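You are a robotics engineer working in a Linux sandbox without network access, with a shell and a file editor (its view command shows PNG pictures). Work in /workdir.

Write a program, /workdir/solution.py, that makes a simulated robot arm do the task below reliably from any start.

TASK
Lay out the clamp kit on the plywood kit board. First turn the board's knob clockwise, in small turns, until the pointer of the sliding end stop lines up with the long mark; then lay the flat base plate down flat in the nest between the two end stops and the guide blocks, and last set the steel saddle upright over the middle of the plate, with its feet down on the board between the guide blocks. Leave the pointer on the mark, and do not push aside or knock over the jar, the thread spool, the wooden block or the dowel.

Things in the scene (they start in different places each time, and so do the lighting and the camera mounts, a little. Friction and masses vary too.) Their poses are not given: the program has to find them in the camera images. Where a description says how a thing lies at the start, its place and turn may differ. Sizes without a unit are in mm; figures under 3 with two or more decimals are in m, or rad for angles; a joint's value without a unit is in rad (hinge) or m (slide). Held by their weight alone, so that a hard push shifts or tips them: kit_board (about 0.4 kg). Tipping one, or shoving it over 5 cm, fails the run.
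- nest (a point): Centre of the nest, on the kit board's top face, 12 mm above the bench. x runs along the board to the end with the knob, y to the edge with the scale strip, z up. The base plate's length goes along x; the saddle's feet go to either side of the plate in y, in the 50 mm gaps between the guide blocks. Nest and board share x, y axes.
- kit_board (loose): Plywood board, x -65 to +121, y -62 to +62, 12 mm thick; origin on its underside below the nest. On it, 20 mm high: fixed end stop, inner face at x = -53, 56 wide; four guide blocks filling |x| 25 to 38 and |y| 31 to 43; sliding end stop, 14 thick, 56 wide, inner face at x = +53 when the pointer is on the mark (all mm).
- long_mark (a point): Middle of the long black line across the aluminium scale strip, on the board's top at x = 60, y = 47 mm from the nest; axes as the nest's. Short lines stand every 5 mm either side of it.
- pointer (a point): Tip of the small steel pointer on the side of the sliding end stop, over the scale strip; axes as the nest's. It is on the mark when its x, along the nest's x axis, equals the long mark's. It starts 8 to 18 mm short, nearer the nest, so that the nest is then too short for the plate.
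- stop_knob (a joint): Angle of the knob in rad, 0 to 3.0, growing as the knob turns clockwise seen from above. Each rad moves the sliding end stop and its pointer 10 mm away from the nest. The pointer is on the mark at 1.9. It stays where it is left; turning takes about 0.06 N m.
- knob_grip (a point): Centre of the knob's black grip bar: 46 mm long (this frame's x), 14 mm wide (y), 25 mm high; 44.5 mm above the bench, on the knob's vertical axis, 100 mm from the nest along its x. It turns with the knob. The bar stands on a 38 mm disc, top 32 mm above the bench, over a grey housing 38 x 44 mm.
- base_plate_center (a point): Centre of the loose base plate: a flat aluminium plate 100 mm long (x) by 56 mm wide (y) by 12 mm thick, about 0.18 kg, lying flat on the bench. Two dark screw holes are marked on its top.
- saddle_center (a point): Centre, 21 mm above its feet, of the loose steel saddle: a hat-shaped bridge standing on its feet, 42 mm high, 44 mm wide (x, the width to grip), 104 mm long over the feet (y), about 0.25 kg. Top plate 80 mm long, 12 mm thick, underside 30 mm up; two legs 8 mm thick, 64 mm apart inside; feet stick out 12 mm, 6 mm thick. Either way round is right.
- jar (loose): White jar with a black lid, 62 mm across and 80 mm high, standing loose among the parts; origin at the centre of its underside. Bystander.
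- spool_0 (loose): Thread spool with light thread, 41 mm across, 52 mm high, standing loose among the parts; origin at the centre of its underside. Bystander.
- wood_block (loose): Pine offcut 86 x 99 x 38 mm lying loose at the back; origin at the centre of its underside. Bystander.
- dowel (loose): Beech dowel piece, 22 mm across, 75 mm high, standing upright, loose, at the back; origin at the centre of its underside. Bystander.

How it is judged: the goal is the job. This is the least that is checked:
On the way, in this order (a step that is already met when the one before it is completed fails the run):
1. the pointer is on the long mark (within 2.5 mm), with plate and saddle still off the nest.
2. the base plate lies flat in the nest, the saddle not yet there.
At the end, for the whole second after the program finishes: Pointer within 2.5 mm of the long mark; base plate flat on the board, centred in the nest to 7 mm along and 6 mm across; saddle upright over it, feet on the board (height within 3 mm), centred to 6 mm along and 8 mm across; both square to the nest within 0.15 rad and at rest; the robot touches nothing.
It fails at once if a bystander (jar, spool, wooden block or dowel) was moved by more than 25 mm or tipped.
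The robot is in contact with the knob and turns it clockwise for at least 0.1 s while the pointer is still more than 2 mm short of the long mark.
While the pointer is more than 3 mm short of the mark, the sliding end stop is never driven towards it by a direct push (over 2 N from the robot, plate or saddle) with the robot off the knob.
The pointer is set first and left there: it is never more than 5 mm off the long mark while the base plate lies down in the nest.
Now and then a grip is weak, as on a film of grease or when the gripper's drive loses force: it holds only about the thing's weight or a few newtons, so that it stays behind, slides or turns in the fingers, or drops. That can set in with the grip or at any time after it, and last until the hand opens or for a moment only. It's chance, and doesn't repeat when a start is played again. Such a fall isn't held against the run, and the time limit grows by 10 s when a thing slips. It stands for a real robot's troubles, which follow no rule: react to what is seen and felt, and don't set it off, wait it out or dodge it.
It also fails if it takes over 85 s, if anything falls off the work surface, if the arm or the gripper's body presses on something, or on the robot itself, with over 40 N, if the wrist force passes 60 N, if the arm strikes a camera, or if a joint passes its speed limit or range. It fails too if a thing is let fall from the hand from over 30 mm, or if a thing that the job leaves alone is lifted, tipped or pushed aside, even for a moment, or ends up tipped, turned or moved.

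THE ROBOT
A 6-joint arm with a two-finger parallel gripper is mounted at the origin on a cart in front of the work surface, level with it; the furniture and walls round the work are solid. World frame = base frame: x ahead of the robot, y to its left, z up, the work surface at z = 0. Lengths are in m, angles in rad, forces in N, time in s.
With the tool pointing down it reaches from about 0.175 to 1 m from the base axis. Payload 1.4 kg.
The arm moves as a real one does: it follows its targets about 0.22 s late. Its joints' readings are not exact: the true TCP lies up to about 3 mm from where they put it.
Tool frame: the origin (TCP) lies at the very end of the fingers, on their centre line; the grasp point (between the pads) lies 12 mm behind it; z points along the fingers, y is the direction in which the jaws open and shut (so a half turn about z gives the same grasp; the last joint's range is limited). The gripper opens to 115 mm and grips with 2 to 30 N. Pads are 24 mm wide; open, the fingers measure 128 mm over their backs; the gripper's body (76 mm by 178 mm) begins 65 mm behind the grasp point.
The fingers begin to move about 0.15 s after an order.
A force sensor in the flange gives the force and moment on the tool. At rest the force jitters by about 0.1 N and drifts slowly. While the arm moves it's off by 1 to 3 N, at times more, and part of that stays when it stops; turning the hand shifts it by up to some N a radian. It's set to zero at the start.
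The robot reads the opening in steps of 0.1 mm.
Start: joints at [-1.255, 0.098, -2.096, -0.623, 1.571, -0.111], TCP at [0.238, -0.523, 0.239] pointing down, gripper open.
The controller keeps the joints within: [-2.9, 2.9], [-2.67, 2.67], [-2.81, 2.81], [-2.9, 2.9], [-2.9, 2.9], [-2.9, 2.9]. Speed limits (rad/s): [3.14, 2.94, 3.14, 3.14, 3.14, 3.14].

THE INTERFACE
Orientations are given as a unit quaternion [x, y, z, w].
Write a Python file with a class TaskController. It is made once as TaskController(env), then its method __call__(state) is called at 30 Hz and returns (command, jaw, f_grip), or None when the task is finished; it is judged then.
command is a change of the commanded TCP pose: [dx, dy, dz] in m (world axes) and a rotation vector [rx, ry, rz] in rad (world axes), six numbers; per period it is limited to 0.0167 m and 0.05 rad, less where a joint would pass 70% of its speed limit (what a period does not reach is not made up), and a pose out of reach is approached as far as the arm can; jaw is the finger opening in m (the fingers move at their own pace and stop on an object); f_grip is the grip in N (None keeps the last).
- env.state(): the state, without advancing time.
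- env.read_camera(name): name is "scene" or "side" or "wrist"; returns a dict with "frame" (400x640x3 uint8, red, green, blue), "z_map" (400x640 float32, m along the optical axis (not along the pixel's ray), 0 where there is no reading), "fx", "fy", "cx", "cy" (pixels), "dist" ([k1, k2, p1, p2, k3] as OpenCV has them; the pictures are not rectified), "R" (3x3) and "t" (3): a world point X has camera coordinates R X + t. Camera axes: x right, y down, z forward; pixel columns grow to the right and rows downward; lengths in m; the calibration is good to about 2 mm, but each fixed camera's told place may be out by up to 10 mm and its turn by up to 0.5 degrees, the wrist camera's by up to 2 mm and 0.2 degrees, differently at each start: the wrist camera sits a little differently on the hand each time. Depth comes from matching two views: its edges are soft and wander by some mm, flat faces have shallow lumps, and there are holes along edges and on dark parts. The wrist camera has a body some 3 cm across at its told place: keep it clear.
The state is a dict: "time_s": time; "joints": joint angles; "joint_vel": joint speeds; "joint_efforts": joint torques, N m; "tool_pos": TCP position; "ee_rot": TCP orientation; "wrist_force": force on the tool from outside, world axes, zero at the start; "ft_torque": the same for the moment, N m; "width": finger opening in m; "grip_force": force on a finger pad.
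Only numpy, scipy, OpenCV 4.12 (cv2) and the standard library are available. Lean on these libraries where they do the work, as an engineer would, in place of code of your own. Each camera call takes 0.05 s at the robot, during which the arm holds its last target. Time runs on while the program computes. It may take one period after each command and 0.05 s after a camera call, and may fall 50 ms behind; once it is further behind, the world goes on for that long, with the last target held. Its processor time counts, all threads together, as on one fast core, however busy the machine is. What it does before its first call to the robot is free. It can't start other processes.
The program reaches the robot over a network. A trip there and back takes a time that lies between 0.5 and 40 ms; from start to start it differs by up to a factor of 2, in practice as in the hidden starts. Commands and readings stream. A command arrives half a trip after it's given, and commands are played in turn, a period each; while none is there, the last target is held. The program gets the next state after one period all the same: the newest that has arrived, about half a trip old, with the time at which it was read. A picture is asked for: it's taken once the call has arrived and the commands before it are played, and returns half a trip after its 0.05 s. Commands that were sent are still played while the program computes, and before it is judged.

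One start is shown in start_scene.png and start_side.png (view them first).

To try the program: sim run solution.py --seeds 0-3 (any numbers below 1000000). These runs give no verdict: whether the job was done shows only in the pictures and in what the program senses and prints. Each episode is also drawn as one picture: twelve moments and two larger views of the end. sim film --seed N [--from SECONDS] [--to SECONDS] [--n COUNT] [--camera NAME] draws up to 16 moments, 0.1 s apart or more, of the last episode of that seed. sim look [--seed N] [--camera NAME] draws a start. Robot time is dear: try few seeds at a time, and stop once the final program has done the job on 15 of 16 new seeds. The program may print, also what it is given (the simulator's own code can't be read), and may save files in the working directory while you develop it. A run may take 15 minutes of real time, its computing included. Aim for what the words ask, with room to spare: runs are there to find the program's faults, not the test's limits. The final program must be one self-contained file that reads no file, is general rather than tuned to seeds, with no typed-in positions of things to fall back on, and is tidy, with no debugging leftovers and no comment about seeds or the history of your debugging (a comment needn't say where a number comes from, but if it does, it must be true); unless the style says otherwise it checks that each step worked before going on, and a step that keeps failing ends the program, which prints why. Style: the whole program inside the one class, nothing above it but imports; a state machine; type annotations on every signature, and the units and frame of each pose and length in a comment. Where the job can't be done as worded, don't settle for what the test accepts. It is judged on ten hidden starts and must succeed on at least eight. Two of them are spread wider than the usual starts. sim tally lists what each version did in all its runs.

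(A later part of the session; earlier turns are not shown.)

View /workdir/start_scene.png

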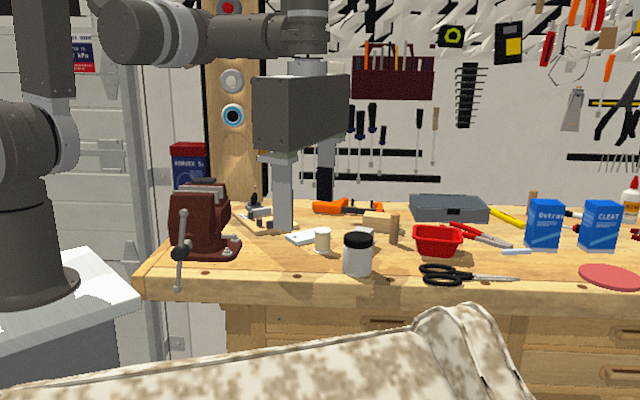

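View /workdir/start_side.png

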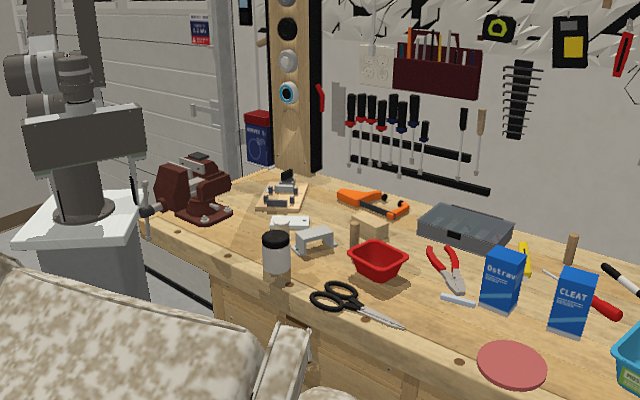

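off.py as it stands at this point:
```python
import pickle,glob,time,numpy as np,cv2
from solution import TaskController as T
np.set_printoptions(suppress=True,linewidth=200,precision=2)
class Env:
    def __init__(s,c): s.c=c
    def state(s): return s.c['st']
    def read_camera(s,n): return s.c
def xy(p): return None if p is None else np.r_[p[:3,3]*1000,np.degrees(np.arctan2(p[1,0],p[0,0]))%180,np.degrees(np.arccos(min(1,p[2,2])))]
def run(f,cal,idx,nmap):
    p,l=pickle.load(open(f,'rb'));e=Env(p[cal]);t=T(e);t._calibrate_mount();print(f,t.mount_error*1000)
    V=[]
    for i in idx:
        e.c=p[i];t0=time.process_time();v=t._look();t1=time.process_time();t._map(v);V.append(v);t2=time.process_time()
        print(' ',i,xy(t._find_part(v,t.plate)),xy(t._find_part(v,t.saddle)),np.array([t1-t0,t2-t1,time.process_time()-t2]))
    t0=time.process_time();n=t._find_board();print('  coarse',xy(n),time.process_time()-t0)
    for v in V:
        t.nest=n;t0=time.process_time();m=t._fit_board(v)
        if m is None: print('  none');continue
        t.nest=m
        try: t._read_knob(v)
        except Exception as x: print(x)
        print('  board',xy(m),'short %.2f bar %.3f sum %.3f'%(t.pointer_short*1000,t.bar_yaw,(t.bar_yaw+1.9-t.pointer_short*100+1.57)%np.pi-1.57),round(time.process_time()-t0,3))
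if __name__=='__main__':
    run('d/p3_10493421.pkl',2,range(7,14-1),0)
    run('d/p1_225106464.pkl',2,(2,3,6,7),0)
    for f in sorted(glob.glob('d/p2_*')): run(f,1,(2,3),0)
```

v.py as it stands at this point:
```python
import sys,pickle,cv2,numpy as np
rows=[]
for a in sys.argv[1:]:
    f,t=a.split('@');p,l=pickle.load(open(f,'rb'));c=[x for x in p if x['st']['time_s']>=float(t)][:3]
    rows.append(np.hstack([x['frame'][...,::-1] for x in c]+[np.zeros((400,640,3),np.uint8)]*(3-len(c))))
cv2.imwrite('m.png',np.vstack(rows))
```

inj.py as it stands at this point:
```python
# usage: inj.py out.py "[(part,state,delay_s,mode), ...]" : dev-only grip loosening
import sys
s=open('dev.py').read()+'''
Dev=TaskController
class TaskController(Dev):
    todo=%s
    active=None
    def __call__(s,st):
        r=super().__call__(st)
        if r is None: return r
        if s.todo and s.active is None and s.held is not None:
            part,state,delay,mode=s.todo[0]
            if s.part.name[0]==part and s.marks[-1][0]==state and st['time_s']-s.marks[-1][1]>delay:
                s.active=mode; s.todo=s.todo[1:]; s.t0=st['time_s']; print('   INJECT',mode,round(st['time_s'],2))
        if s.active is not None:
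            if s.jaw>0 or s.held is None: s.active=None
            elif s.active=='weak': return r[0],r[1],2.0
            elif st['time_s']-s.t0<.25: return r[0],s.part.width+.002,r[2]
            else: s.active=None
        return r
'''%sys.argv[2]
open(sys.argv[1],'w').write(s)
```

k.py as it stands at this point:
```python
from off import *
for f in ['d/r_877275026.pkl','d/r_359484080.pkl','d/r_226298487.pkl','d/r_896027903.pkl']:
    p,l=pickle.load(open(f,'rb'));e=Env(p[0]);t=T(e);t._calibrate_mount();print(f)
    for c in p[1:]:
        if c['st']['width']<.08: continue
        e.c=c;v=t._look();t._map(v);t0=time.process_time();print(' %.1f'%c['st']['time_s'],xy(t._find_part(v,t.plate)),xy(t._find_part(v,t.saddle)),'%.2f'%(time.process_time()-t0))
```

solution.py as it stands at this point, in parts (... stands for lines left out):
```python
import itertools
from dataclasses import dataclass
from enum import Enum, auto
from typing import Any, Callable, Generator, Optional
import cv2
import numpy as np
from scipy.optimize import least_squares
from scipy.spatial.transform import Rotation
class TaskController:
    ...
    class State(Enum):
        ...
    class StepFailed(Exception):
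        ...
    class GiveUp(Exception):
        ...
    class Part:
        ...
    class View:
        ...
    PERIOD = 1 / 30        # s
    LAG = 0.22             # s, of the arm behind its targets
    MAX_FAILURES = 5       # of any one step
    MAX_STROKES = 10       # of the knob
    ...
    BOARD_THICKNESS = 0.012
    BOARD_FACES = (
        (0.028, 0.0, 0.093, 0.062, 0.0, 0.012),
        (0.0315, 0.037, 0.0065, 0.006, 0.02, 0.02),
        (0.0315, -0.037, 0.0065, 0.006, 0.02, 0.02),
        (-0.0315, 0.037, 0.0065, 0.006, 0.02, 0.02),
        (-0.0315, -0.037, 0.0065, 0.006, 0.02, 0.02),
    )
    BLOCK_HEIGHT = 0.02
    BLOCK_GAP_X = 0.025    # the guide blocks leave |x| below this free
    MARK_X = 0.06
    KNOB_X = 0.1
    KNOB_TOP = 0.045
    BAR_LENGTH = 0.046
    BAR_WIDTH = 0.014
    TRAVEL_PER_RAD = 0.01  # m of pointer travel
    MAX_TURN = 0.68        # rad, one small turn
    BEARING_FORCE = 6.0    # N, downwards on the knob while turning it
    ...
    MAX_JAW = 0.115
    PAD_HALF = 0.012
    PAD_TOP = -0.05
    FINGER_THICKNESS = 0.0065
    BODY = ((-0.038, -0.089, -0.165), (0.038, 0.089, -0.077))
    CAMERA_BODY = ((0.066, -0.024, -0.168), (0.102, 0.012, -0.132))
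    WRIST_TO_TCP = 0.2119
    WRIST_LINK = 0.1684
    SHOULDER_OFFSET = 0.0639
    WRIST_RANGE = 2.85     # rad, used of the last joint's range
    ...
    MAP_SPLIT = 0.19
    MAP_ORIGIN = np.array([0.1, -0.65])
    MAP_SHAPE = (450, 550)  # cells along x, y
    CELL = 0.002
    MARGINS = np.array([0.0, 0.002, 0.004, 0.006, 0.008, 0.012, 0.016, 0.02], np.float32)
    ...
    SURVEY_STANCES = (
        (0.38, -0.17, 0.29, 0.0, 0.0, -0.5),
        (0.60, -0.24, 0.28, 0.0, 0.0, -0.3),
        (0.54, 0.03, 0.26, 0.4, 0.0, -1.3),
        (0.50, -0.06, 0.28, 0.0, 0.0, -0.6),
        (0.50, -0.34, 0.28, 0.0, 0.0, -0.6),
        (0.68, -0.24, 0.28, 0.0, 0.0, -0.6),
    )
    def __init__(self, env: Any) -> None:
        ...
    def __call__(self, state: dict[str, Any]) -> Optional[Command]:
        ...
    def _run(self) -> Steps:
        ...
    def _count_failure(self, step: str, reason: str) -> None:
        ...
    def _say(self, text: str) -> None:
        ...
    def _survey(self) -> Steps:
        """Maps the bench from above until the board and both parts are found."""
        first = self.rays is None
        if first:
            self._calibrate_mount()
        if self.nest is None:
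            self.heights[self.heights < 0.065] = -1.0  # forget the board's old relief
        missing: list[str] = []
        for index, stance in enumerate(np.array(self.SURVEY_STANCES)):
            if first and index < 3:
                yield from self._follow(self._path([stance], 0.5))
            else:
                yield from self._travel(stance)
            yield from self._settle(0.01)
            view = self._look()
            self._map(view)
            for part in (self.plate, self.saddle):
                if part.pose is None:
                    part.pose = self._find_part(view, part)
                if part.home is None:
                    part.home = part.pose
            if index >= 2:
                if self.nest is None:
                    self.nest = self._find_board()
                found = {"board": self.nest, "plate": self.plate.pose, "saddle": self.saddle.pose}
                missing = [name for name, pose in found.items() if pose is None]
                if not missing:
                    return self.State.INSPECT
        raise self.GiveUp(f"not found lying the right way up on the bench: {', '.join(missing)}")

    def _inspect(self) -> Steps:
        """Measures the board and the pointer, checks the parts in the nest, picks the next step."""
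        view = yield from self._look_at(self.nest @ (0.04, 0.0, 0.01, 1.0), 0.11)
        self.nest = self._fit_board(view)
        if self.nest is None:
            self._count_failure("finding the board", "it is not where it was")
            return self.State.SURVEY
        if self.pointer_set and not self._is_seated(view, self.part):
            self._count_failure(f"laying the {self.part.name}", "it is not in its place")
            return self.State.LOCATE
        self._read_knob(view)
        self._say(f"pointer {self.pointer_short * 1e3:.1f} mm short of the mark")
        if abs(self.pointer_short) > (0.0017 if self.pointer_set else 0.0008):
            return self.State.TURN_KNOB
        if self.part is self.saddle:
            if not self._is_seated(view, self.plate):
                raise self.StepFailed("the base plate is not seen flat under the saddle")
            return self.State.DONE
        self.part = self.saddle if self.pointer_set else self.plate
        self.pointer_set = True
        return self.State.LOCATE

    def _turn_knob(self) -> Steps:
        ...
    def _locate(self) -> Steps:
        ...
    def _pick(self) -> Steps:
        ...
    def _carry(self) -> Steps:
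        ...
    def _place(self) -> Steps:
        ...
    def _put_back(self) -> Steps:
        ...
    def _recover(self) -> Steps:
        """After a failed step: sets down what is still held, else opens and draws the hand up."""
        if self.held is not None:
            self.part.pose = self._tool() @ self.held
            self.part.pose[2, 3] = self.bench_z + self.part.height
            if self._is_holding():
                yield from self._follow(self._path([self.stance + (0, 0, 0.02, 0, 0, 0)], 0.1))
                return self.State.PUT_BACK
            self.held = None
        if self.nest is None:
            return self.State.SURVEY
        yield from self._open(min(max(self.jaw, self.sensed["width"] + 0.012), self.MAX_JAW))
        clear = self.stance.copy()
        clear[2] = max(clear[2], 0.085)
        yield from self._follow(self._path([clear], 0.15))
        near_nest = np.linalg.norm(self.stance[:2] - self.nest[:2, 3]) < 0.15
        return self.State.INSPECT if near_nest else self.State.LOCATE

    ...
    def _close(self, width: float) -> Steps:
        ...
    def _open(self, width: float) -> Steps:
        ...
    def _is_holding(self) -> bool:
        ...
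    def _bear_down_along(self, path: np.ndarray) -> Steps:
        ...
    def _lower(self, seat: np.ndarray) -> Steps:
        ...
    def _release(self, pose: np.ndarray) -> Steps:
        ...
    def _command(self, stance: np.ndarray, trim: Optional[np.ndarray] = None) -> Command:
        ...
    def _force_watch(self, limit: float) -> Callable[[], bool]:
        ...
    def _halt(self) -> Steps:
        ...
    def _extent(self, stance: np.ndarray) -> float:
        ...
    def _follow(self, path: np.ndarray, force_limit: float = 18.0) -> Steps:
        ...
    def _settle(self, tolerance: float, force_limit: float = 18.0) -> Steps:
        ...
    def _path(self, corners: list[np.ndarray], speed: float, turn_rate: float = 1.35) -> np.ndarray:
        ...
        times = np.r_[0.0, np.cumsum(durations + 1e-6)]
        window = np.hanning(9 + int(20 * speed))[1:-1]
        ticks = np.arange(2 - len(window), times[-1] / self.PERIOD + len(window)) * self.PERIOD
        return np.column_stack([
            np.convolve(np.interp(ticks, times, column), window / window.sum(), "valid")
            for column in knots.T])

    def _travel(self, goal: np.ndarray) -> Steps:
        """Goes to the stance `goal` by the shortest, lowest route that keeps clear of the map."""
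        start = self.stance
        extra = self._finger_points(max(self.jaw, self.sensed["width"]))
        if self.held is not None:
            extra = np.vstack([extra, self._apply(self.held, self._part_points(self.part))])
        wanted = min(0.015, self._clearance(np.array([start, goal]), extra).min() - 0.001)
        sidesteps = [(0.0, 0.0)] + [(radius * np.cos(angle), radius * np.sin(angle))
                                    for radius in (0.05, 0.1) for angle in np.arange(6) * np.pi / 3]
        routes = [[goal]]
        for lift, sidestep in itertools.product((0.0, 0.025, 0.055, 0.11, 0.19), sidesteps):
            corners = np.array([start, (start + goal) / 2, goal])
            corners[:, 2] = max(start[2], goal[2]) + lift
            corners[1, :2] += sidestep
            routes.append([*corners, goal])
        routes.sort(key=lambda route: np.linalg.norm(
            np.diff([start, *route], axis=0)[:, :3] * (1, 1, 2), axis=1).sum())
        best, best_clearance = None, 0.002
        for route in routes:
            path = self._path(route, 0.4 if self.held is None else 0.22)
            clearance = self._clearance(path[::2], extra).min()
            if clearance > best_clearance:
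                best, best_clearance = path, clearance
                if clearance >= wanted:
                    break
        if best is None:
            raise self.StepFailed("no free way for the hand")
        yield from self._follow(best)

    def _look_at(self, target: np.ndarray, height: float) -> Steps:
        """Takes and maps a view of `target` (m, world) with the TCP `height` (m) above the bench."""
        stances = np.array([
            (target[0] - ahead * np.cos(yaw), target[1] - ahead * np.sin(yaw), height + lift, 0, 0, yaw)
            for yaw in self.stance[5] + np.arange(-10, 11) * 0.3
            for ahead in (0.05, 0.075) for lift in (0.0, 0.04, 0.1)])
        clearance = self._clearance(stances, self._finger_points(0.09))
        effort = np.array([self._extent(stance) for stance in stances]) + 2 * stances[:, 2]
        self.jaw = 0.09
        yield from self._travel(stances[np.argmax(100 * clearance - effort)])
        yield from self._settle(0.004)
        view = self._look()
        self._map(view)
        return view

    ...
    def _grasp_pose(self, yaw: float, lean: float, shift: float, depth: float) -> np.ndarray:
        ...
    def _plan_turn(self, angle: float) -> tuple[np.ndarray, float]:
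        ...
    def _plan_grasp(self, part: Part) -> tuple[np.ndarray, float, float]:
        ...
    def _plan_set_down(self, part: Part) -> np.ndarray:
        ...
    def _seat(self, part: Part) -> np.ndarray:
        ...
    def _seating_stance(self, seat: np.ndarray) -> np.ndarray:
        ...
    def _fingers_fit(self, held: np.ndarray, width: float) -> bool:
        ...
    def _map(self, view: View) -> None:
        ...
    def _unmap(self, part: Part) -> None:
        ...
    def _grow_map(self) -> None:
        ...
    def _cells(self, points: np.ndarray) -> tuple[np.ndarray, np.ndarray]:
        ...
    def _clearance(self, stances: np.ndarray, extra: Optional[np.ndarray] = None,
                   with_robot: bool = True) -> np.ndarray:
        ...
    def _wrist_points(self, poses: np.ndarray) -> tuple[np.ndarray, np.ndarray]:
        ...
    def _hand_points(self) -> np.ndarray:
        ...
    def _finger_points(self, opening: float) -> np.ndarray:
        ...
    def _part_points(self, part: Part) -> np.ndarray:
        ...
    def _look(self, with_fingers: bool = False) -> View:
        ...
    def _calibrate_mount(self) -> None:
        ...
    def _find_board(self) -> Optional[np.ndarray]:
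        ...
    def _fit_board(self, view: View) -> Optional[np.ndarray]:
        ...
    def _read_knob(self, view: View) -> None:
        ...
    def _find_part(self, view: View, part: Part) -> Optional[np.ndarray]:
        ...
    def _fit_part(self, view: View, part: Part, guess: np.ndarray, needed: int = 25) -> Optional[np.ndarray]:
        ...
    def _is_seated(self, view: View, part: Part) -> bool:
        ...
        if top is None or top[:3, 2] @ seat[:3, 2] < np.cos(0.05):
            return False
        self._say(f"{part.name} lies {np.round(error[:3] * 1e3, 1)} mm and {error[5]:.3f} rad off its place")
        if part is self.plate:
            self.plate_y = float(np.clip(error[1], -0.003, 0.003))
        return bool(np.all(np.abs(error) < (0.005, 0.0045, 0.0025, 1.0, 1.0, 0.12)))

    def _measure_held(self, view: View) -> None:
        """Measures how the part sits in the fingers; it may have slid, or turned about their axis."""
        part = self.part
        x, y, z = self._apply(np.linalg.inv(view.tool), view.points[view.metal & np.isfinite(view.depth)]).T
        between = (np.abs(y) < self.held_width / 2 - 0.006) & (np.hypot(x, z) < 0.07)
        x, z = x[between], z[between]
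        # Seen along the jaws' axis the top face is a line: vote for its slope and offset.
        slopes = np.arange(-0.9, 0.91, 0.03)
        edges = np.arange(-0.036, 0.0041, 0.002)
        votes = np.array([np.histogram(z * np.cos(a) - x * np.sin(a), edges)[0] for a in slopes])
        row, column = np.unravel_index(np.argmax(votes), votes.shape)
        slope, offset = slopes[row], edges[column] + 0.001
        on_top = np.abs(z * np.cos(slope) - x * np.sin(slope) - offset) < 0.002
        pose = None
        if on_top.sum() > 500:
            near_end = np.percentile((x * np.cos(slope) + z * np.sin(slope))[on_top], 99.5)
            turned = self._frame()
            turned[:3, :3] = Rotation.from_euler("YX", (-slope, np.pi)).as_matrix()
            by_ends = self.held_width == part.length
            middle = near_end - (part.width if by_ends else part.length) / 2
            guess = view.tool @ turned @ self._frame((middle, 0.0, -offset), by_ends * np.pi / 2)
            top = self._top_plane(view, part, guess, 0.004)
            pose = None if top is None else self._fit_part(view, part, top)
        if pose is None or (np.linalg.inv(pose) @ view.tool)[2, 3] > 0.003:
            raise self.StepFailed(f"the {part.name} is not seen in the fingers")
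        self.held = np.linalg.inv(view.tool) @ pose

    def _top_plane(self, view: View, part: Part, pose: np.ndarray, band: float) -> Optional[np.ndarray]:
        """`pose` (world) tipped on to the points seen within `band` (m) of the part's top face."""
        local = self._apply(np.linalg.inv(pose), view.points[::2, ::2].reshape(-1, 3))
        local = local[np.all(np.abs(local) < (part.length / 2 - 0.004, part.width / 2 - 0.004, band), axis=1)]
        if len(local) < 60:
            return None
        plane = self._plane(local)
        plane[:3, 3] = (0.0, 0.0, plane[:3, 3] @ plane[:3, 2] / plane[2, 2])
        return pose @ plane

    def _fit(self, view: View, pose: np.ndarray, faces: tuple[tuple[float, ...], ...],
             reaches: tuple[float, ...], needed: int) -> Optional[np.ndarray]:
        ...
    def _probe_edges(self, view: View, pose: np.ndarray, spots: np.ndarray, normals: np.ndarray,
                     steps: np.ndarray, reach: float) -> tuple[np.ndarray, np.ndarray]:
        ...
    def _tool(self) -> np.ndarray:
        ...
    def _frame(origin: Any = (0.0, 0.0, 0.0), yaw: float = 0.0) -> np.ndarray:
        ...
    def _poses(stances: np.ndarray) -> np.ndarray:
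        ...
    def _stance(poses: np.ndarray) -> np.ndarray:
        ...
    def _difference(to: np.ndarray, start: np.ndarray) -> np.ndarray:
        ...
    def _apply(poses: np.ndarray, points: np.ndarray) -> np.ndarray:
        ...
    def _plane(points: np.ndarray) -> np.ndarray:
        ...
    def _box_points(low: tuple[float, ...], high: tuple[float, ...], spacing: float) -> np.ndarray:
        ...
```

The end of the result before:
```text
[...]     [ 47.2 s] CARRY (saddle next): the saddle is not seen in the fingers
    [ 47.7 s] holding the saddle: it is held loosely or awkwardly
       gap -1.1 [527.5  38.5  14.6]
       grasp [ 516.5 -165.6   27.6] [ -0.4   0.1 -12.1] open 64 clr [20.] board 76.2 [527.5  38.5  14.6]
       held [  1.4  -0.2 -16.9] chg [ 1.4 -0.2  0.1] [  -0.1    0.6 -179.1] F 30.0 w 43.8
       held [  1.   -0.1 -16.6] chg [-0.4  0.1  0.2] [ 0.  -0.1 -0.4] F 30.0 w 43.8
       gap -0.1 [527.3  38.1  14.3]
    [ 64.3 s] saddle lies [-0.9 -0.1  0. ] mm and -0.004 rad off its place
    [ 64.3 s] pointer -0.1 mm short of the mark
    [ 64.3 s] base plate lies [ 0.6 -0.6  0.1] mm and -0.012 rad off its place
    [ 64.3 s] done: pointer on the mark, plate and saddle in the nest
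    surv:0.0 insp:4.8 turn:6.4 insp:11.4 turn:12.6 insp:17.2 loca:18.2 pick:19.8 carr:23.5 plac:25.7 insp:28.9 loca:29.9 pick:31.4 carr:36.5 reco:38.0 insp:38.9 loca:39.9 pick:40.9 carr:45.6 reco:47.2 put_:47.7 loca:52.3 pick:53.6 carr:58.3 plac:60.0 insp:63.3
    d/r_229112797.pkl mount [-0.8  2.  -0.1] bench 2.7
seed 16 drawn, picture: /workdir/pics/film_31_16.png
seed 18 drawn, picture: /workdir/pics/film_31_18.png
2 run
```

```bash
cd /workdir; python3 - <<'E'
s=open('solution.py').read()
def between(a,b,new):
    global s
    i=s.index(a);j=s.index(b,i);s=s[:i]+new+s[j:]
between("    def _measure_held(","    def _top_plane(",'''    def _measure_held(self, view: View) -> None:
        """Measures how the part sits in the fingers: where it was before, or where it has slid to."""
        for guess in (view.tool @ self.held, self._search_held(view)):
            top = None if guess is None else self._top_plane(view, self.part, guess, 0.004)
            pose = None if top is None else self._fit_part(view, self.part, top, 40)
            if pose is not None and (np.linalg.inv(pose) @ view.tool)[2, 3] < 0.003:
                self.held = np.linalg.inv(view.tool) @ pose
                return
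        raise self.StepFailed(f"the {self.part.name} is not seen in the fingers")

    def _search_held(self, view: View) -> Optional[np.ndarray]:
        """A rough pose (world) for a part that has slid in the fingers or turned about their axis."""
        x, y, z = self._apply(np.linalg.inv(view.tool), view.points[view.metal & np.isfinite(view.depth)]).T
        by_ends = self.held_width == self.part.length
        half = (self.part.width if by_ends else self.part.length) / 2  # m, across the pads
        between = (np.abs(y) < self.held_width / 2 - 0.006) & (np.hypot(x, z) < half + 0.02)
        x, z = x[between][::3], z[between][::3]
        # Seen along the jaws' axis the top face is a line: vote for its slope and offset.
        slopes = np.arange(-0.9, 0.91, 0.03)
        edges = np.arange(-0.036, 0.0041, 0.002)
        votes = np.array([np.histogram(z * np.cos(a) - x * np.sin(a), edges)[0] for a in slopes])
        row, column = np.unravel_index(np.argmax(votes), votes.shape)
        if votes[row, column] < 100:
            return None
        slope, offset = slopes[row], edges[column] + 0.001
        on_top = np.abs(z * np.cos(slope) - x * np.sin(slope) - offset) < 0.002
        near_end = np.percentile((x * np.cos(slope) + z * np.sin(slope))[on_top], 99.5)
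        turned = self._frame()
        turned[:3, :3] = Rotation.from_euler("YX", (-slope, np.pi)).as_matrix()
        return view.tool @ turned @ self._frame((near_end - half, 0.0, -offset), by_ends * np.pi / 2)

''')
open('solution.py','w').write(s)
E
cat > k3.py <<'E'
from off import *
import glob
for f in ['d/r_229112797.pkl','d/r_853975293.pkl','d/r_896027903.pkl']:
    p,l=pickle.load(open(f,'rb'));e=Env(p[0]);t=T(e);t._calibrate_mount();print(f)
    o=t._probe_edges;last=[]
    def pe(*a):
        m,r=o(*a);last[:]=[[int(np.isfinite(m[(a[3]==n).all(1)]).sum()) for n in [(1,0,0),(-1,0,0),(0,1,0),(0,-1,0)]],(abs(m)<.0015).sum()];return m,r
    t._probe_edges=pe
    for c in p:
        if c['st']['grip_force']<5: continue
        w=c['st']['width'];t.part=t.plate if abs(w-.056)<.003 else t.saddle;t.held_width=round(w+.0002,3)
        e.c=c;v=t._look();g=t._search_held(v);top=t._top_plane(v,t.part,g,.004);q=t._fit_part(v,t.part,top,40);I=np.linalg.inv(v.tool)
        print(' %.1f'%c['st']['time_s'],t.held_width,xy(I@g),None if q is None else xy(I@q),last)
E
OPENBLAS_NUM_THREADS=1 python3 k3.py; python3 v.py d/r_229112797.pkl@45
```

View /workdir/m.png

```text
d/r_229112797.pkl
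 23.5 0.056 [ -0.78   0.    -9.     0.   180.  ] [  0.04  -0.28  -9.53 179.41 179.84] [[23, 22, 20, 18], np.int64(81)]
 25.7 0.056 [ -0.66   0.    -9.   180.   180.  ] [  0.2   -0.17  -9.25 179.83 179.87] [[23, 23, 20, 24], np.int64(90)]
 36.5 0.044 [  0.68   0.   -17.     0.   180.  ] [  1.64  -0.17 -16.65 179.57 179.89] [[18, 13, 7, 12], np.int64(43)]
 45.6 0.08 [ -5.51  -0.   -11.79  90.   152.5 ] None [[1, 3, 31, 2], np.int64(22)]
 47.2 0.08 [ -5.56   0.   -11.76  90.   152.5 ] None [[1, 3, 17, 2], np.int64(14)]
 58.3 0.044 [  0.66  -0.   -17.   180.   180.  ] [  1.39  -0.21 -16.88   0.96 179.67] [[18, 13, 6, 10], np.int64(45)]
 60.0 0.044 [  0.25   0.   -17.     0.   180.  ] [  1.02  -0.09 -16.64   0.52 179.66] [[18, 14, 7, 12], np.int64(45)]
d/r_853975293.pkl
 23.4 0.056 [ -0.67   0.   -11.     0.   180.  ] [ -0.03  -0.28 -10.48 179.85 179.94] [[23, 19, 22, 21], np.int64(85)]
 25.0 0.056 [ -0.65   0.   -11.     0.   180.  ] [  0.21  -0.39 -10.45   0.02 179.91] [[23, 23, 20, 23], np.int64(89)]
 40.1 0.044 [  0.53   0.   -17.     0.   180.  ] [  0.93   0.21 -17.71 179.88 179.85] [[18, 14, 10, 9], np.int64(51)]
 49.3 0.08 [  7.11   0.   -13.21  90.   150.78] None [[0, 2, 6, 17], np.int64(24)]
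 50.9 0.08 [  7.31   0.   -13.1   90.   150.78] [  7.99   0.04 -13.42  89.57 151.05] [[2, 2, 29, 32], np.int64(65)]
d/r_896027903.pkl
 30.5 0.056 [  0.22   0.    -5.38   0.   155.94] [  1.89  -0.31  -5.56 179.73 156.82] [[23, 23, 20, 25], np.int64(88)]
 32.2 0.056 [  0.79   0.    -5.12 180.   155.94] [  2.2    0.03  -5.32   0.18 156.84] [[23, 23, 22, 23], np.int64(91)]
 43.5 0.044 [  1.68   0.   -17.   180.   180.  ] [  2.36   0.8  -17.06 179.12 179.68] [[18, 16, 12, 5], np.int64(47)]
 46.1 0.044 [  1.36  -0.   -17.   180.   180.  ] [  1.95   0.06 -16.77 179.92 179.72] [[18, 12, 11, 12], np.int64(52)]
```

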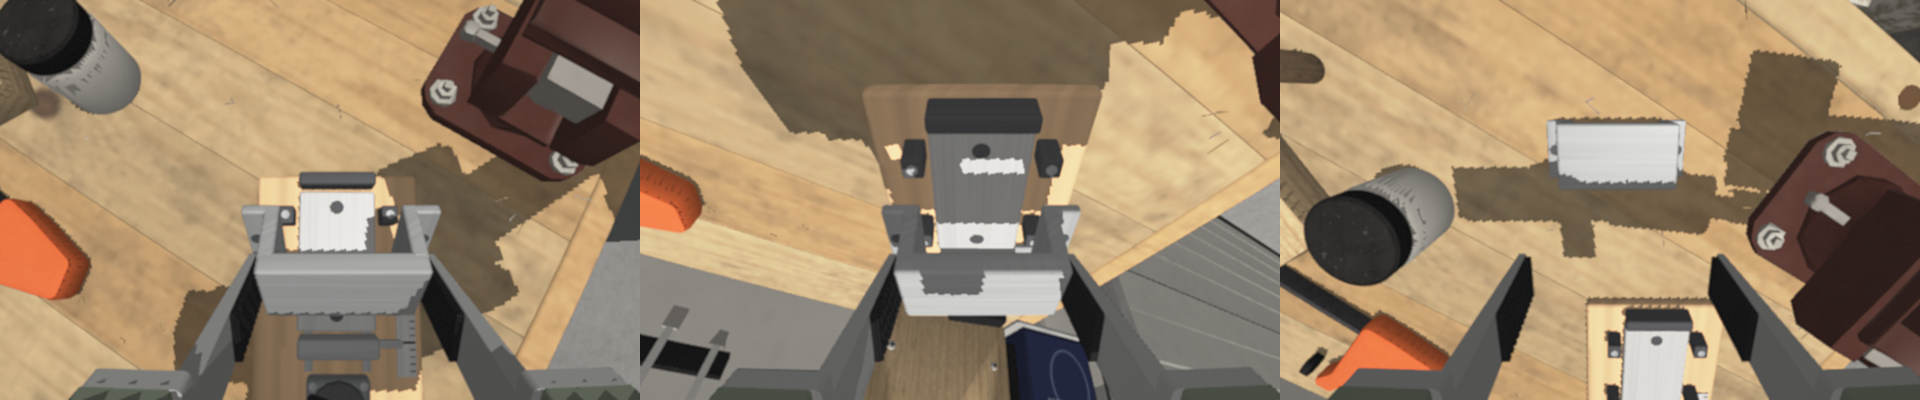

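```bash
cd /workdir; python3 - <<'E'
s=open('solution.py').read()
def between(a,b,new):
    global s
    i=s.index(a);j=s.index(b,i);s=s[:i]+new+s[j:]
between("    def _measure_held(","    def _search_held(",'''    def _measure_held(self, view: View) -> None:
        """Measures how the part sits in the fingers, by its outline if enough of that is seen."""
        guess = self._search_held(view)
        top = None if guess is None else self._top_plane(view, self.part, guess, 0.004)
        if top is None:
            raise self.StepFailed(f"the {self.part.name} is not seen in the fingers")
        pose = self._fit_part(view, self.part, top)
        self.held = np.linalg.inv(view.tool) @ (top if pose is None else pose)

''')
s=s.replace('"""A rough pose (world) for a part that has slid in the fingers or turned about their axis."""','"""A rough pose (world) for the held part, which may have slid, or turned about the jaws\' axis."""')
s=s.replace("if votes[row, column] < 100:","if votes[row, column] < 200:")
open('solution.py','w').write(s)
E
OPENBLAS_NUM_THREADS=1 python3 k3.py | cut -c1-70; python3 mk.py
python3 inj.py i1.py "[('b','carr',0.85,'drop'),('s','carr',0.6,'drop')]"; sim run i1.py --seeds 17,19 | cut -c1-260 | grep -v " turn 0"
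```

```text
d/r_229112797.pkl
 23.5 0.056 [ -0.78   0.    -9.     0.   180.  ] [  0.04  -0.28  -9.53
 25.7 0.056 [ -0.66   0.    -9.   180.   180.  ] [  0.2   -0.17  -9.25
 36.5 0.044 [  0.68   0.   -17.     0.   180.  ] [  1.64  -0.17 -16.65
 45.6 0.08 [ -5.51  -0.   -11.79  90.   152.5 ] None [[1, 3, 31, 2], n
 47.2 0.08 [ -5.56   0.   -11.76  90.   152.5 ] None [[1, 3, 17, 2], n
 58.3 0.044 [  0.66  -0.   -17.   180.   180.  ] [  1.39  -0.21 -16.88
 60.0 0.044 [  0.25   0.   -17.     0.   180.  ] [  1.02  -0.09 -16.64
d/r_853975293.pkl
 23.4 0.056 [ -0.67   0.   -11.     0.   180.  ] [ -0.03  -0.28 -10.48
 25.0 0.056 [ -0.65   0.   -11.     0.   180.  ] [  0.21  -0.39 -10.45
 40.1 0.044 [  0.53   0.   -17.     0.   180.  ] [  0.93   0.21 -17.71
 49.3 0.08 [  7.11   0.   -13.21  90.   150.78] None [[0, 2, 6, 17], n
 50.9 0.08 [  7.31   0.   -13.1   90.   150.78] [  7.99   0.04 -13.42 
d/r_896027903.pkl
 30.5 0.056 [  0.22   0.    -5.38   0.   155.94] [  1.89  -0.31  -5.56
 32.2 0.056 [  0.79   0.    -5.12 180.   155.94] [  2.2    0.03  -5.32
 43.5 0.044 [  1.68   0.   -17.   180.   180.  ] [  2.36   0.8  -17.06
 46.1 0.044 [  1.36  -0.   -17.   180.   180.  ] [  1.95   0.06 -16.77
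seed 17: ran (79.33 s, 1.77 s of it while the program computed)
  peaks (forces smoothed over 0.04 s; joint_speed as a share of its limit): {'wrist_N': 10.63, 'joint_speed': 0.49}
  printed:
    [  6.5 s] pointer 15.8 mm short of the mark
    [ 12.2 s] pointer 10.9 mm short of the mark
    [ 18.6 s] pointer 5.6 mm short of the mark
    [ 23.9 s] pointer 0.3 mm short of the mark
       grasp [ 592.8 -189.2    4.5] [  -0.1    0.1 -153.4] open 76 clr [20.] board 85.9 [605.1 -45.1  14.3]
    [ 29.3 s] PICK (base plate next): the base plate slipped out of the fingers
    [ 31.8 s] laying the base plate: it is not in its place
       grasp [ 590.4 -188.6    4.5] [  -0.1    0.1 -153.6] open 76 clr [20.] board 86.0 [604.2 -44.1  14.3]
       held [ -0.6  -0.1 -10.4] chg [-0.4 -0.1 -0.1] [ -0.2  -0.1 179.6] F 30.0 w 55.7
       INJECT drop 37.76
    [ 38.3 s] CARRY (base plate next): the base plate slipped out of the fingers
    [ 40.4 s] laying the base plate: it is not in its place
       grasp [602.2 -60.6  38.5] [ -10.1    2.1 -101.3] open 76 clr [3.4] board 85.9 [605.5 -45.4  14.3]
       held [ 1.1  0.1 -8.5] chg [-0.5  0.1 -0.5] [-31.5  -0.1 177. ] F 30.0 w 55.6
       held [ 1.2  0.3 -8.1] chg [0.1 0.2 0.4] [-0.   0.  -0.4] F 30.0 w 55.6
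       gap -0.2 [605.1 -44.3  14.7]
    [ 50.0 s] base plate lies [ 1.2 -0.7  0.1] mm and -0.010 rad off its place
    [ 50.0 s] pointer 0.1 mm short of the mark
       grasp [ 555.2 -294.    27.4] [0.1 0.1 0. ] open 64 clr [20.] board 85.9 [605.4 -45.4  14.3]
       held [  2.1   0.2 -13.7] chg [2.  0.2 3.5] [ -0.3  -0.  179.9] F 30.0 w 43.8
    [ 56.4 s] holding the saddle: it is held loosely or awkwardly
       gap 0.5 [605.4 -45.4  14.3]
       grasp [ 558.1 -294.2   27.2] [-0.3 -0.2 -0.1] open 64 clr [20.] board 85.9 [605.4 -45.4  14.3]
       held [  0.3  -0.  -17.2] chg [ 0.4 -0.  -0.3] [   0.4    0.2 -179.8] F 30.0 w 43.8
       INJECT drop 65.32
    [ 65.8 s] CARRY (saddle next): the saddle slipped out of the fingers
    [ 67.7 s] laying the saddle: it is not in its place
       grasp [ 587.2 -175.3   27.3] [-0.2 -0.1 -2.6] open 64 clr [20.] board 85.9 [607.1 -43.7  14.2]
       held [  0.1  -0.3 -17. ] chg [ 0.2 -0.3 -0.2] [   0.2    0.  -179.7] F 30.0 w 43.8
       held [ -0.2   0.4 -16.8] chg [-0.3  0.7  0.2] [ 0.1 -0.1  0.1] F 30.0 w 43.8
       gap 0.3 [606.6 -44.   14. ]
    [ 77.9 s] saddle lies [-0.9  0.   0.1] mm and 0.004 rad off its place
    [ 77.9 s] pointer 0.1 mm short of the mark
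    [ 77.9 s] base plate lies [ 1.2 -0.9  0.1] mm and -0.008 rad off its place
    [ 77.9 s] done: pointer on the mark, plate and saddle in the nest
    surv:0.0 insp:4.8 turn:6.5 insp:11.2 turn:12.2 insp:17.7 turn:18.6 insp:23.0 loca:23.9 pick:25.2 reco:29.3 insp:30.5 loca:31.8 pick:33.1 carr:36.9 reco:38.3 insp:39.3 loca:40.4 pick:41.3 carr:45.0 plac:45.9 insp:49.0 loca:50.0 pick:51.6 put_:56.4 loca:60.1
    d/r_821081892.pkl mount [0.6 1.3 0.4] bench 2.2
seed 19: ran (66.08 s, 1.57 s of it while the program computed)
  peaks (forces smoothed over 0.04 s; joint_speed as a share of its limit): {'wrist_N': 10.97, 'joint_speed': 0.49}
  printed:
    [  6.3 s] pointer 14.8 mm short of the mark
    [ 12.9 s] pointer 10.2 mm short of the mark
    [ 19.6 s] pointer 5.5 mm short of the mark
    [ 24.9 s] pointer -0.3 mm short of the mark
       grasp [ 601.3 -337.1    4.9] [ -0.2   0.  -78.6] open 76 clr [20.] board 75.8 [548.7   5.3  14.7]
       held [ 0.2 -0.2 -9.9] chg [ 0.4 -0.2  0.2] [ -0.1  -0.2 179.8] F 30.0 w 55.7
       INJECT drop 31.57
    [ 32.1 s] CARRY (base plate next): the base plate slipped out of the fingers
    [ 34.3 s] laying the base plate: it is not in its place
       grasp [ 552.7 -156.4    4.8] [  -0.2   -0.  -112.4] open 76 clr [16.] board 75.7 [549.4   5.4  14.6]
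       held [ 0.1 -0.6 -9.9] chg [ 0.4 -0.6  0.3] [   0.1    0.1 -180. ] F 30.0 w 55.7
       held [ 0.3 -0.1 -9.6] chg [0.2 0.5 0.3] [-0.1  0.  -0.2] F 30.0 w 55.7
       gap -0.2 [549.1   5.7  14.2]
    [ 45.0 s] base plate lies [ 0.6 -1.3  0.1] mm and -0.017 rad off its place
    [ 45.0 s] pointer -0.0 mm short of the mark
       grasp [ 460.1 -220.5   27.5] [  -0.2   -0.  -102.2] open 64 clr [20.] board 75.8 [549.3   5.3  14.6]
       held [ -0.5  -0.2 -16.9] chg [-0.2 -0.2  0.4] [ -0.1  -0.1 179.3] F 30.0 w 43.8
       INJECT drop 51.02
    [ 51.6 s] CARRY (saddle next): the saddle slipped out of the fingers
    [ 53.5 s] laying the saddle: it is not in its place
       grasp [ 506.1 -112.    27.4] [ -0.1  -0.4 -60.1] open 64 clr [20.] board 75.9 [550.6   6.4  14.5]
       held [  0.2  -0.2 -17.1] chg [ 0.4 -0.2  0.2] [ -0.2   0.4 179.1] F 30.0 w 43.8
       held [  0.2  -0.5 -16.9] chg [-0.1 -0.3  0.2] [ 0.  -0.   1.4] F 30.0 w 43.8
       gap -0.1 [550.1   6.3  14.1]
    [ 64.5 s] saddle lies [-1.2  0.3 -0.1] mm and 0.008 rad off its place
    [ 64.5 s] pointer -0.2 mm short of the mark
    [ 64.5 s] base plate lies [ 0.7 -1.3 -0.1] mm and -0.006 rad off its place
    [ 64.5 s] done: pointer on the mark, plate and saddle in the nest
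    surv:0.0 insp:4.8 turn:6.3 insp:11.9 turn:12.9 insp:18.5 turn:19.6 insp:24.0 loca:24.9 pick:26.7 carr:30.7 reco:32.1 insp:33.0 loca:34.3 pick:35.6 carr:39.4 plac:40.8 insp:44.0 loca:45.0 pick:46.6 carr:50.4 reco:51.6 insp:52.5 loca:53.5 pick:54.7 carr:58.8
    d/r_624034915.pkl mount [-0.5  0.6  1.4] bench 2.4
seed 17 drawn, picture: /workdir/pics/film_33_17.png
seed 19 drawn, picture: /workdir/pics/film_33_19.png
2 run
```

```bash
cd /workdir; python3 - <<'E'
s=open('solution.py').read()
def rep(a,b,n=1):
    global s
    assert s.count(a)==n,(a,s.count(a)); s=s.replace(a,b)
rep('''        if self.nest is None:
            return self.State.SURVEY
        yield from self._open(min''','''        if self.nest is None or self.plate.pose is None or self.saddle.pose is None:
            return self.State.SURVEY
        yield from self._open(min''')
rep('''        near_nest = np.linalg.norm(self.stance[:2] - self.nest[:2, 3]) < 0.15
        return self.State.INSPECT if near_nest else self.State.LOCATE
''','''        off_board = np.linalg.norm(self.part.pose[:2, 3] - self.nest[:2, 3]) > 0.13
        return self.State.LOCATE if self.pointer_set and off_board else self.State.INSPECT
''')
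rep("0.0017 if self.pointer_set else 0.0008","0.0017 if self.pointer_set else 0.001")
open('solution.py','w').write(s)
E
cat > sw.py <<'E'
from off import *
p,l=pickle.load(open('d/r_156398268.pkl','rb'));e=Env(p[0]);t=T(e);t._calibrate_mount()
for c in p[1:5]: e.c=c;t._map(t._look())
H=t.heights.copy();X,Y=np.mgrid[:450,:550]*.002+t.MAP_ORIGIN[:,None,None]
H[(X>.435)&(X<.69)&(Y>-.38)&(Y<.19)&(H<.1)]=-1
t.sensed=dict(t.sensed,width=.09);rng=np.random.default_rng(1)
def drain(g):
    n=0
    try:
        while True: next(g);n+=1
    except StopIteration: return n/30
t._settle=lambda *a:iter(());t._look=lambda:None;t._map=lambda v:None;t._is_holding=lambda:True
bad=0;worst=[]
for it in range(120):
    while True:
        n=np.array([rng.uniform(.47,.66),rng.uniform(-.17,.10)]);yaw=np.radians(rng.uniform(55,125));N=t._frame((*n,.014),yaw)
        B=t._apply(N,t._box_points((-.07,-.067,0),(.126,.067,0),.003))
        if H[t._cells(B)].max()<0 and (B[:,0]+B[:,1]).max()<.805 and (B[:,0]-B[:,1]).min()>.25: break
    t.heights=H.copy();t.heights[t._cells(t._apply(N,t._box_points((-.065,-.062,0),(.121,.062,0),.001)))]=.014
    t.heights[t._cells(t._apply(N,t._box_points((.078,-.022,0),(.122,.022,0),.001)))]=.059
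    part=(t.plate,t.saddle)[it%2];t.part=part;t.held=None
    while True:
        P=t._frame((rng.uniform(.38,.74),rng.uniform(-.42,-.12),.002+part.height),rng.uniform(0,6.3));F=t._apply(P,t._box_points((-.067,-.043,0),(.067,.043,0),.003))
        if t.heights[t._cells(F)].max()<0 and P[0,3]+P[1,3]>.14: break
    for r,h in ((.031,.083),(.0205,.055)):
        for _ in range(200):
            a=rng.uniform(0,6.3);c=P[:2,3]+rng.uniform(.06,.13)*np.array([np.cos(a),np.sin(a)])
            if np.hypot(*(F[:,:2]-c).T).min()>r and t.heights[np.hypot(X-c[0],Y-c[1])<r+.015].max()<0: t.heights[np.hypot(X-c[0],Y-c[1])<r]=h;break
    t.grown=None;t.nest=N;part.pose=part.home=P;t.stance=np.array(t.SURVEY_STANCES[2]);th=rng.uniform(.1,1.1);cl=[];tt=0;k=0
    try:
        while 1.9-th>.01:
            step='look';tt+=drain(t._look_at(N@(.04,0,.01,1),.11));t.bar_yaw=-th;rem=1.9-th;step='turn %.0f'%np.degrees(yaw-th)
            arc,w=t._plan_turn(rem/np.ceil(rem/t.MAX_TURN));t.jaw=w+.016;t.sensed['width']=.09;step='to knob';tt+=drain(t._travel(arc[0]));cl.append(t._clearance(arc).min());th+=abs(arc[1,5]-arc[-1,5]);t.stance=arc[-1];k+=1;t.sensed['width']=w+.014
        step='look2';drain(t._look_at(N@(.04,0,.01,1),.11));step='lookpart';drain(t._look_at(P[:,3],.11));step='grasp';g,w,t.jaw=t._plan_grasp(part);t.held_width=w;t.sensed['width']=.09
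        cg=t._clearance(g[None],t._finger_points(t.jaw))[0];step='pregrasp';drain(t._travel(g+[0,0,.035,0,0,0]));t.held=np.linalg.inv(t._poses(g))@P;t.stance=g+[0,0,.045,0,0,0];t.jaw=0;t.sensed['width']=w
        fit=t._fingers_fit(t.held,w);o=t._seating_stance(t._seat(part));cs=t._clearance(o[None])[0];step='carry';drain(t._travel(o+[0,0,.032,0,0,0]))
        if min(cl)<.005 or cg<.003 or cs<.005 or not fit or k>3: print(it,'nest',xy(N)[[0,1,3]],part.name,xy(P)[[0,1,3]],'knob',np.array(cl)*1e3,'tt %.1f'%tt,'grasp %.1f seat %.1f'%(cg*1e3,cs*1e3),fit,w)
    except t.StepFailed as x: bad+=1;print(it,'FAIL',step,x,xy(N)[[0,1,3]],'knob',(N@(.1,0,0,1))[:2],xy(P)[[0,1,3]])
print(bad)
E
OPENBLAS_NUM_THREADS=1 python3 sw.py
```

```text
0 FAIL pregrasp no free way for the hand [627.26 -59.52  93.47] knob [0.62 0.04] [ 389.92 -193.95   14.25]
1 FAIL pregrasp no free way for the hand [ 568.05 -138.72   98.64] knob [ 0.55 -0.04] [ 402.45 -227.6   127.77]
4 nest [516.65  37.5   69.82] base plate [ 418.13 -230.05  137.32] knob [12.   16.   10.54] tt 6.8 grasp 2.0 seat 19.6 True 0.056
14 FAIL pregrasp no free way for the hand [560.66 -65.82  97.97] knob [0.55 0.03] [ 610.21 -304.8   176.43]
22 FAIL pregrasp no free way for the hand [538.34 -23.56  80.78] knob [0.55 0.08] [ 691.81 -145.55   48.06]
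34 FAIL pregrasp no free way for the hand [ 591.45 -107.46  121.92] knob [ 0.54 -0.02] [ 553.08 -322.57  103.89]
37 FAIL pregrasp no free way for the hand [ 512.49 -139.11   94.58] knob [ 0.5  -0.04] [ 637.54 -272.7    63.53]
45 FAIL look no free way for the hand [585.21  66.53 117.85] knob [0.54 0.15] [ 505.18 -246.7    55.62]
48 nest [619.58  16.   119.84] base plate [ 556.33 -209.27  133.23] knob [20. 12.] tt 4.7 grasp 2.0 seat 20.0 True 0.056
53 FAIL pregrasp no free way for the hand [ 595.46 -125.37   66.12] knob [ 0.64 -0.03] [ 462.3  -279.19  124.96]
56 FAIL pregrasp no free way for the hand [574.29   4.88 105.4 ] knob [0.55 0.1 ] [ 404.16 -240.21  162.59]
57 FAIL pregrasp no free way for the hand [ 632.23 -150.49  106.22] knob [ 0.6  -0.05] [ 551.25 -347.92   95.63]
58 FAIL pregrasp no free way for the hand [ 500.21 -165.03   61.98] knob [ 0.55 -0.08] [ 662.41 -130.61   88.63]
60 FAIL look no free way for the hand [552.18  47.82  60.88] knob [0.6  0.14] [ 512.34 -287.19   35.64]
62 FAIL pregrasp no free way for the hand [ 600.65 -168.06  123.77] knob [ 0.55 -0.08] [ 447.37 -219.38   61.07]
66 FAIL pregrasp no free way for the hand [500.09  28.91 101.12] knob [0.48 0.13] [ 638.36 -187.99   65.08]
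67 FAIL look no free way for the hand [579.6   51.86 112.56] knob [0.54 0.14] [ 518.86 -321.23  159.16]
76 FAIL pregrasp no free way for the hand [522.57   6.27 110.8 ] knob [0.49 0.1 ] [ 606.65 -279.21  141.04]
86 FAIL pregrasp no free way for the hand [ 609.5  -150.3    64.47] knob [ 0.65 -0.06] [ 384.56 -225.44   95.65]
89 FAIL pregrasp no free way for the hand [499.18 -15.11 119.08] knob [0.45 0.07] [ 567.72 -193.51   47.2 ]
92 FAIL pregrasp no free way for the hand [626.44 -43.86 106.74] knob [0.6  0.05] [ 618.5  -301.01   32.87]
100 FAIL pregrasp no free way for the hand [ 578.16 -149.54  119.2 ] knob [ 0.53 -0.06] [ 667.3  -259.58  120.63]
108 nest [517.27  23.74  93.76] base plate [ 440.45 -136.27   43.06] knob [20. 20. 20.] tt 5.5 grasp 2.0 seat 14.0 False 0.1
110 FAIL pregrasp no free way for the hand [ 636.9  -132.65  117.72] knob [ 0.59 -0.04] [ 455.46 -143.2    57.25]
21
```

```bash
cd /workdir; python3 - <<'E'
s=open('solution.py').read()
def between(a,b,new):
    global s
    i=s.index(a);j=s.index(b,i);s=s[:i]+new+s[j:]
between("    def _travel(","    def _look_at(",'''    def _routes(self, goal: np.ndarray) -> list[list[np.ndarray]]:
        """Ways to the stance `goal`, each a list of corners, the shortest and lowest first."""
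        start = self.stance
        sidesteps = [(0.0, 0.0)] + [(radius * np.cos(angle), radius * np.sin(angle))  # m, world
                                    for radius in (0.05, 0.1) for angle in np.arange(6) * np.pi / 3]
        routes = [[goal]]
        for lift, sidestep in itertools.product((0.0, 0.025, 0.055, 0.11, 0.19), sidesteps):
            corners = np.array([start, (start + goal) / 2, goal])  # up, across, down
            corners[:, 2] = max(start[2], goal[2]) + lift
            corners[1, :2] += sidestep
            routes.append([*corners, goal])
        for end, sidestep in itertools.product((start, goal), sidesteps[1:]):
            aside = end + (*sidestep, 0.01, 0.0, 0.0, 0.0)  # out from a wall to turn the hand there
            routes.append([np.r_[aside[:3], start[3:]], np.r_[aside[:3], goal[3:]], goal])
        return sorted(routes, key=lambda route: np.linalg.norm(
            np.diff([start, *route], axis=0)[:, :3] * (1, 1, 2), axis=1).sum())

    def _travel(self, goal: np.ndarray) -> Steps:
        """Goes to the stance `goal` by the first route that keeps well clear of the map, or the clearest."""
        fingers_now = self._finger_points(self.sensed["width"])  # m, tool frame, as is `extra`
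        if self.held is None:
            extra = self._finger_points(self.jaw)
        else:
            extra = np.vstack([fingers_now, self._apply(self.held, self._part_points(self.part))])
        at_ends = min(self._clearance(np.array([self.stance, goal]), extra).min(),
                      self._clearance(self.stance[None], fingers_now)[0])
        best, best_clearance = None, np.clip(at_ends - 0.002, -0.005, 0.002)
        for route in self._routes(goal):
            path = self._path(route, 0.4 if self.held is None else 0.22)
            clearance = min(self._clearance(path[::2], extra).min(),
                            self._clearance(path[:14:2], fingers_now, with_robot=False).min())
            if clearance > best_clearance:
                best, best_clearance = path, clearance
                if clearance >= min(0.015, at_ends - 0.001):
                    break
        if best is None:
            raise self.StepFailed("no free way for the hand")
        yield from self._follow(best)

''')
open('solution.py','w').write(s)
E
sed -i 's/range(120)/range(200)/' sw.py; time OPENBLAS_NUM_THREADS=1 python3 sw.py
```

```text
4 nest [516.65  37.5   69.82] base plate [ 418.13 -230.05  137.32] knob [12.   16.   10.54] tt 6.7 grasp 2.0 seat 19.6 True 0.056
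45 FAIL look no free way for the hand [585.21  66.53 117.85] knob [0.54 0.15] [ 505.18 -246.7    55.62]
48 nest [619.58  16.   119.84] base plate [ 556.33 -209.27  133.23] knob [20. 12.] tt 4.8 grasp 2.0 seat 20.0 True 0.056
56 nest [574.29   4.88 105.4 ] base plate [ 404.16 -240.21  162.59] knob [20.   20.   16.53] tt 5.2 grasp 2.0 seat 20.0 True 0.056
60 FAIL look no free way for the hand [552.18  47.82  60.88] knob [0.6  0.14] [ 512.34 -287.19   35.64]
62 nest [ 600.65 -168.06  123.77] base plate [ 447.37 -219.38   61.07] knob [20. 20. 20.] tt 4.2 grasp 2.0 seat 20.0 True 0.056
67 FAIL look no free way for the hand [579.6   51.86 112.56] knob [0.54 0.14] [ 518.86 -321.23  159.16]
100 nest [ 578.16 -149.54  119.2 ] base plate [ 667.3  -259.58  120.63] knob [16. 16. 20.] tt 4.1 grasp 2.0 seat 20.0 True 0.056
108 nest [517.27  23.74  93.76] base plate [ 440.45 -136.27   43.06] knob [20. 20. 20.] tt 5.4 grasp 2.0 seat 14.0 False 0.1
110 nest [ 636.9  -132.65  117.72] base plate [ 455.46 -143.2    57.25] knob [20. 20. 20.] tt 4.1 grasp 2.0 seat 13.7 True 0.056
162 FAIL look no free way for the hand [551.78  50.1   73.06] knob [0.58 0.15] [ 598.52 -272.11    0.33]
168 nest [516.2   16.73  84.95] base plate [ 589.3  -193.59   92.15] knob [16. 20.] tt 2.8 grasp 2.0 seat 16.0 True 0.056
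170 nest [535.28  31.14  57.71] base plate [ 659.62 -245.72   76.87] knob [12.  20.  16.2] tt 5.1 grasp 3.0 seat 20.0 True 0.056
180 FAIL look no free way for the hand [534.17  59.78  67.15] knob [0.57 0.15] [ 643.92 -202.34   50.86]
182 nest [622.47 -36.54 102.78] base plate [ 489.06 -189.52    3.1 ] knob [20. 20. 20.] tt 5.1 grasp 2.0 seat 20.0 True 0.056
193 nest [509.89  75.06  64.73] saddle [ 538.13 -214.78  124.71] knob [ 2. 12.  8. 16.] tt 9.9 grasp 20.0 seat 20.0 True 0.044
5

real	1m20.645s
user	1m18.169s
sys	0m2.407s
```

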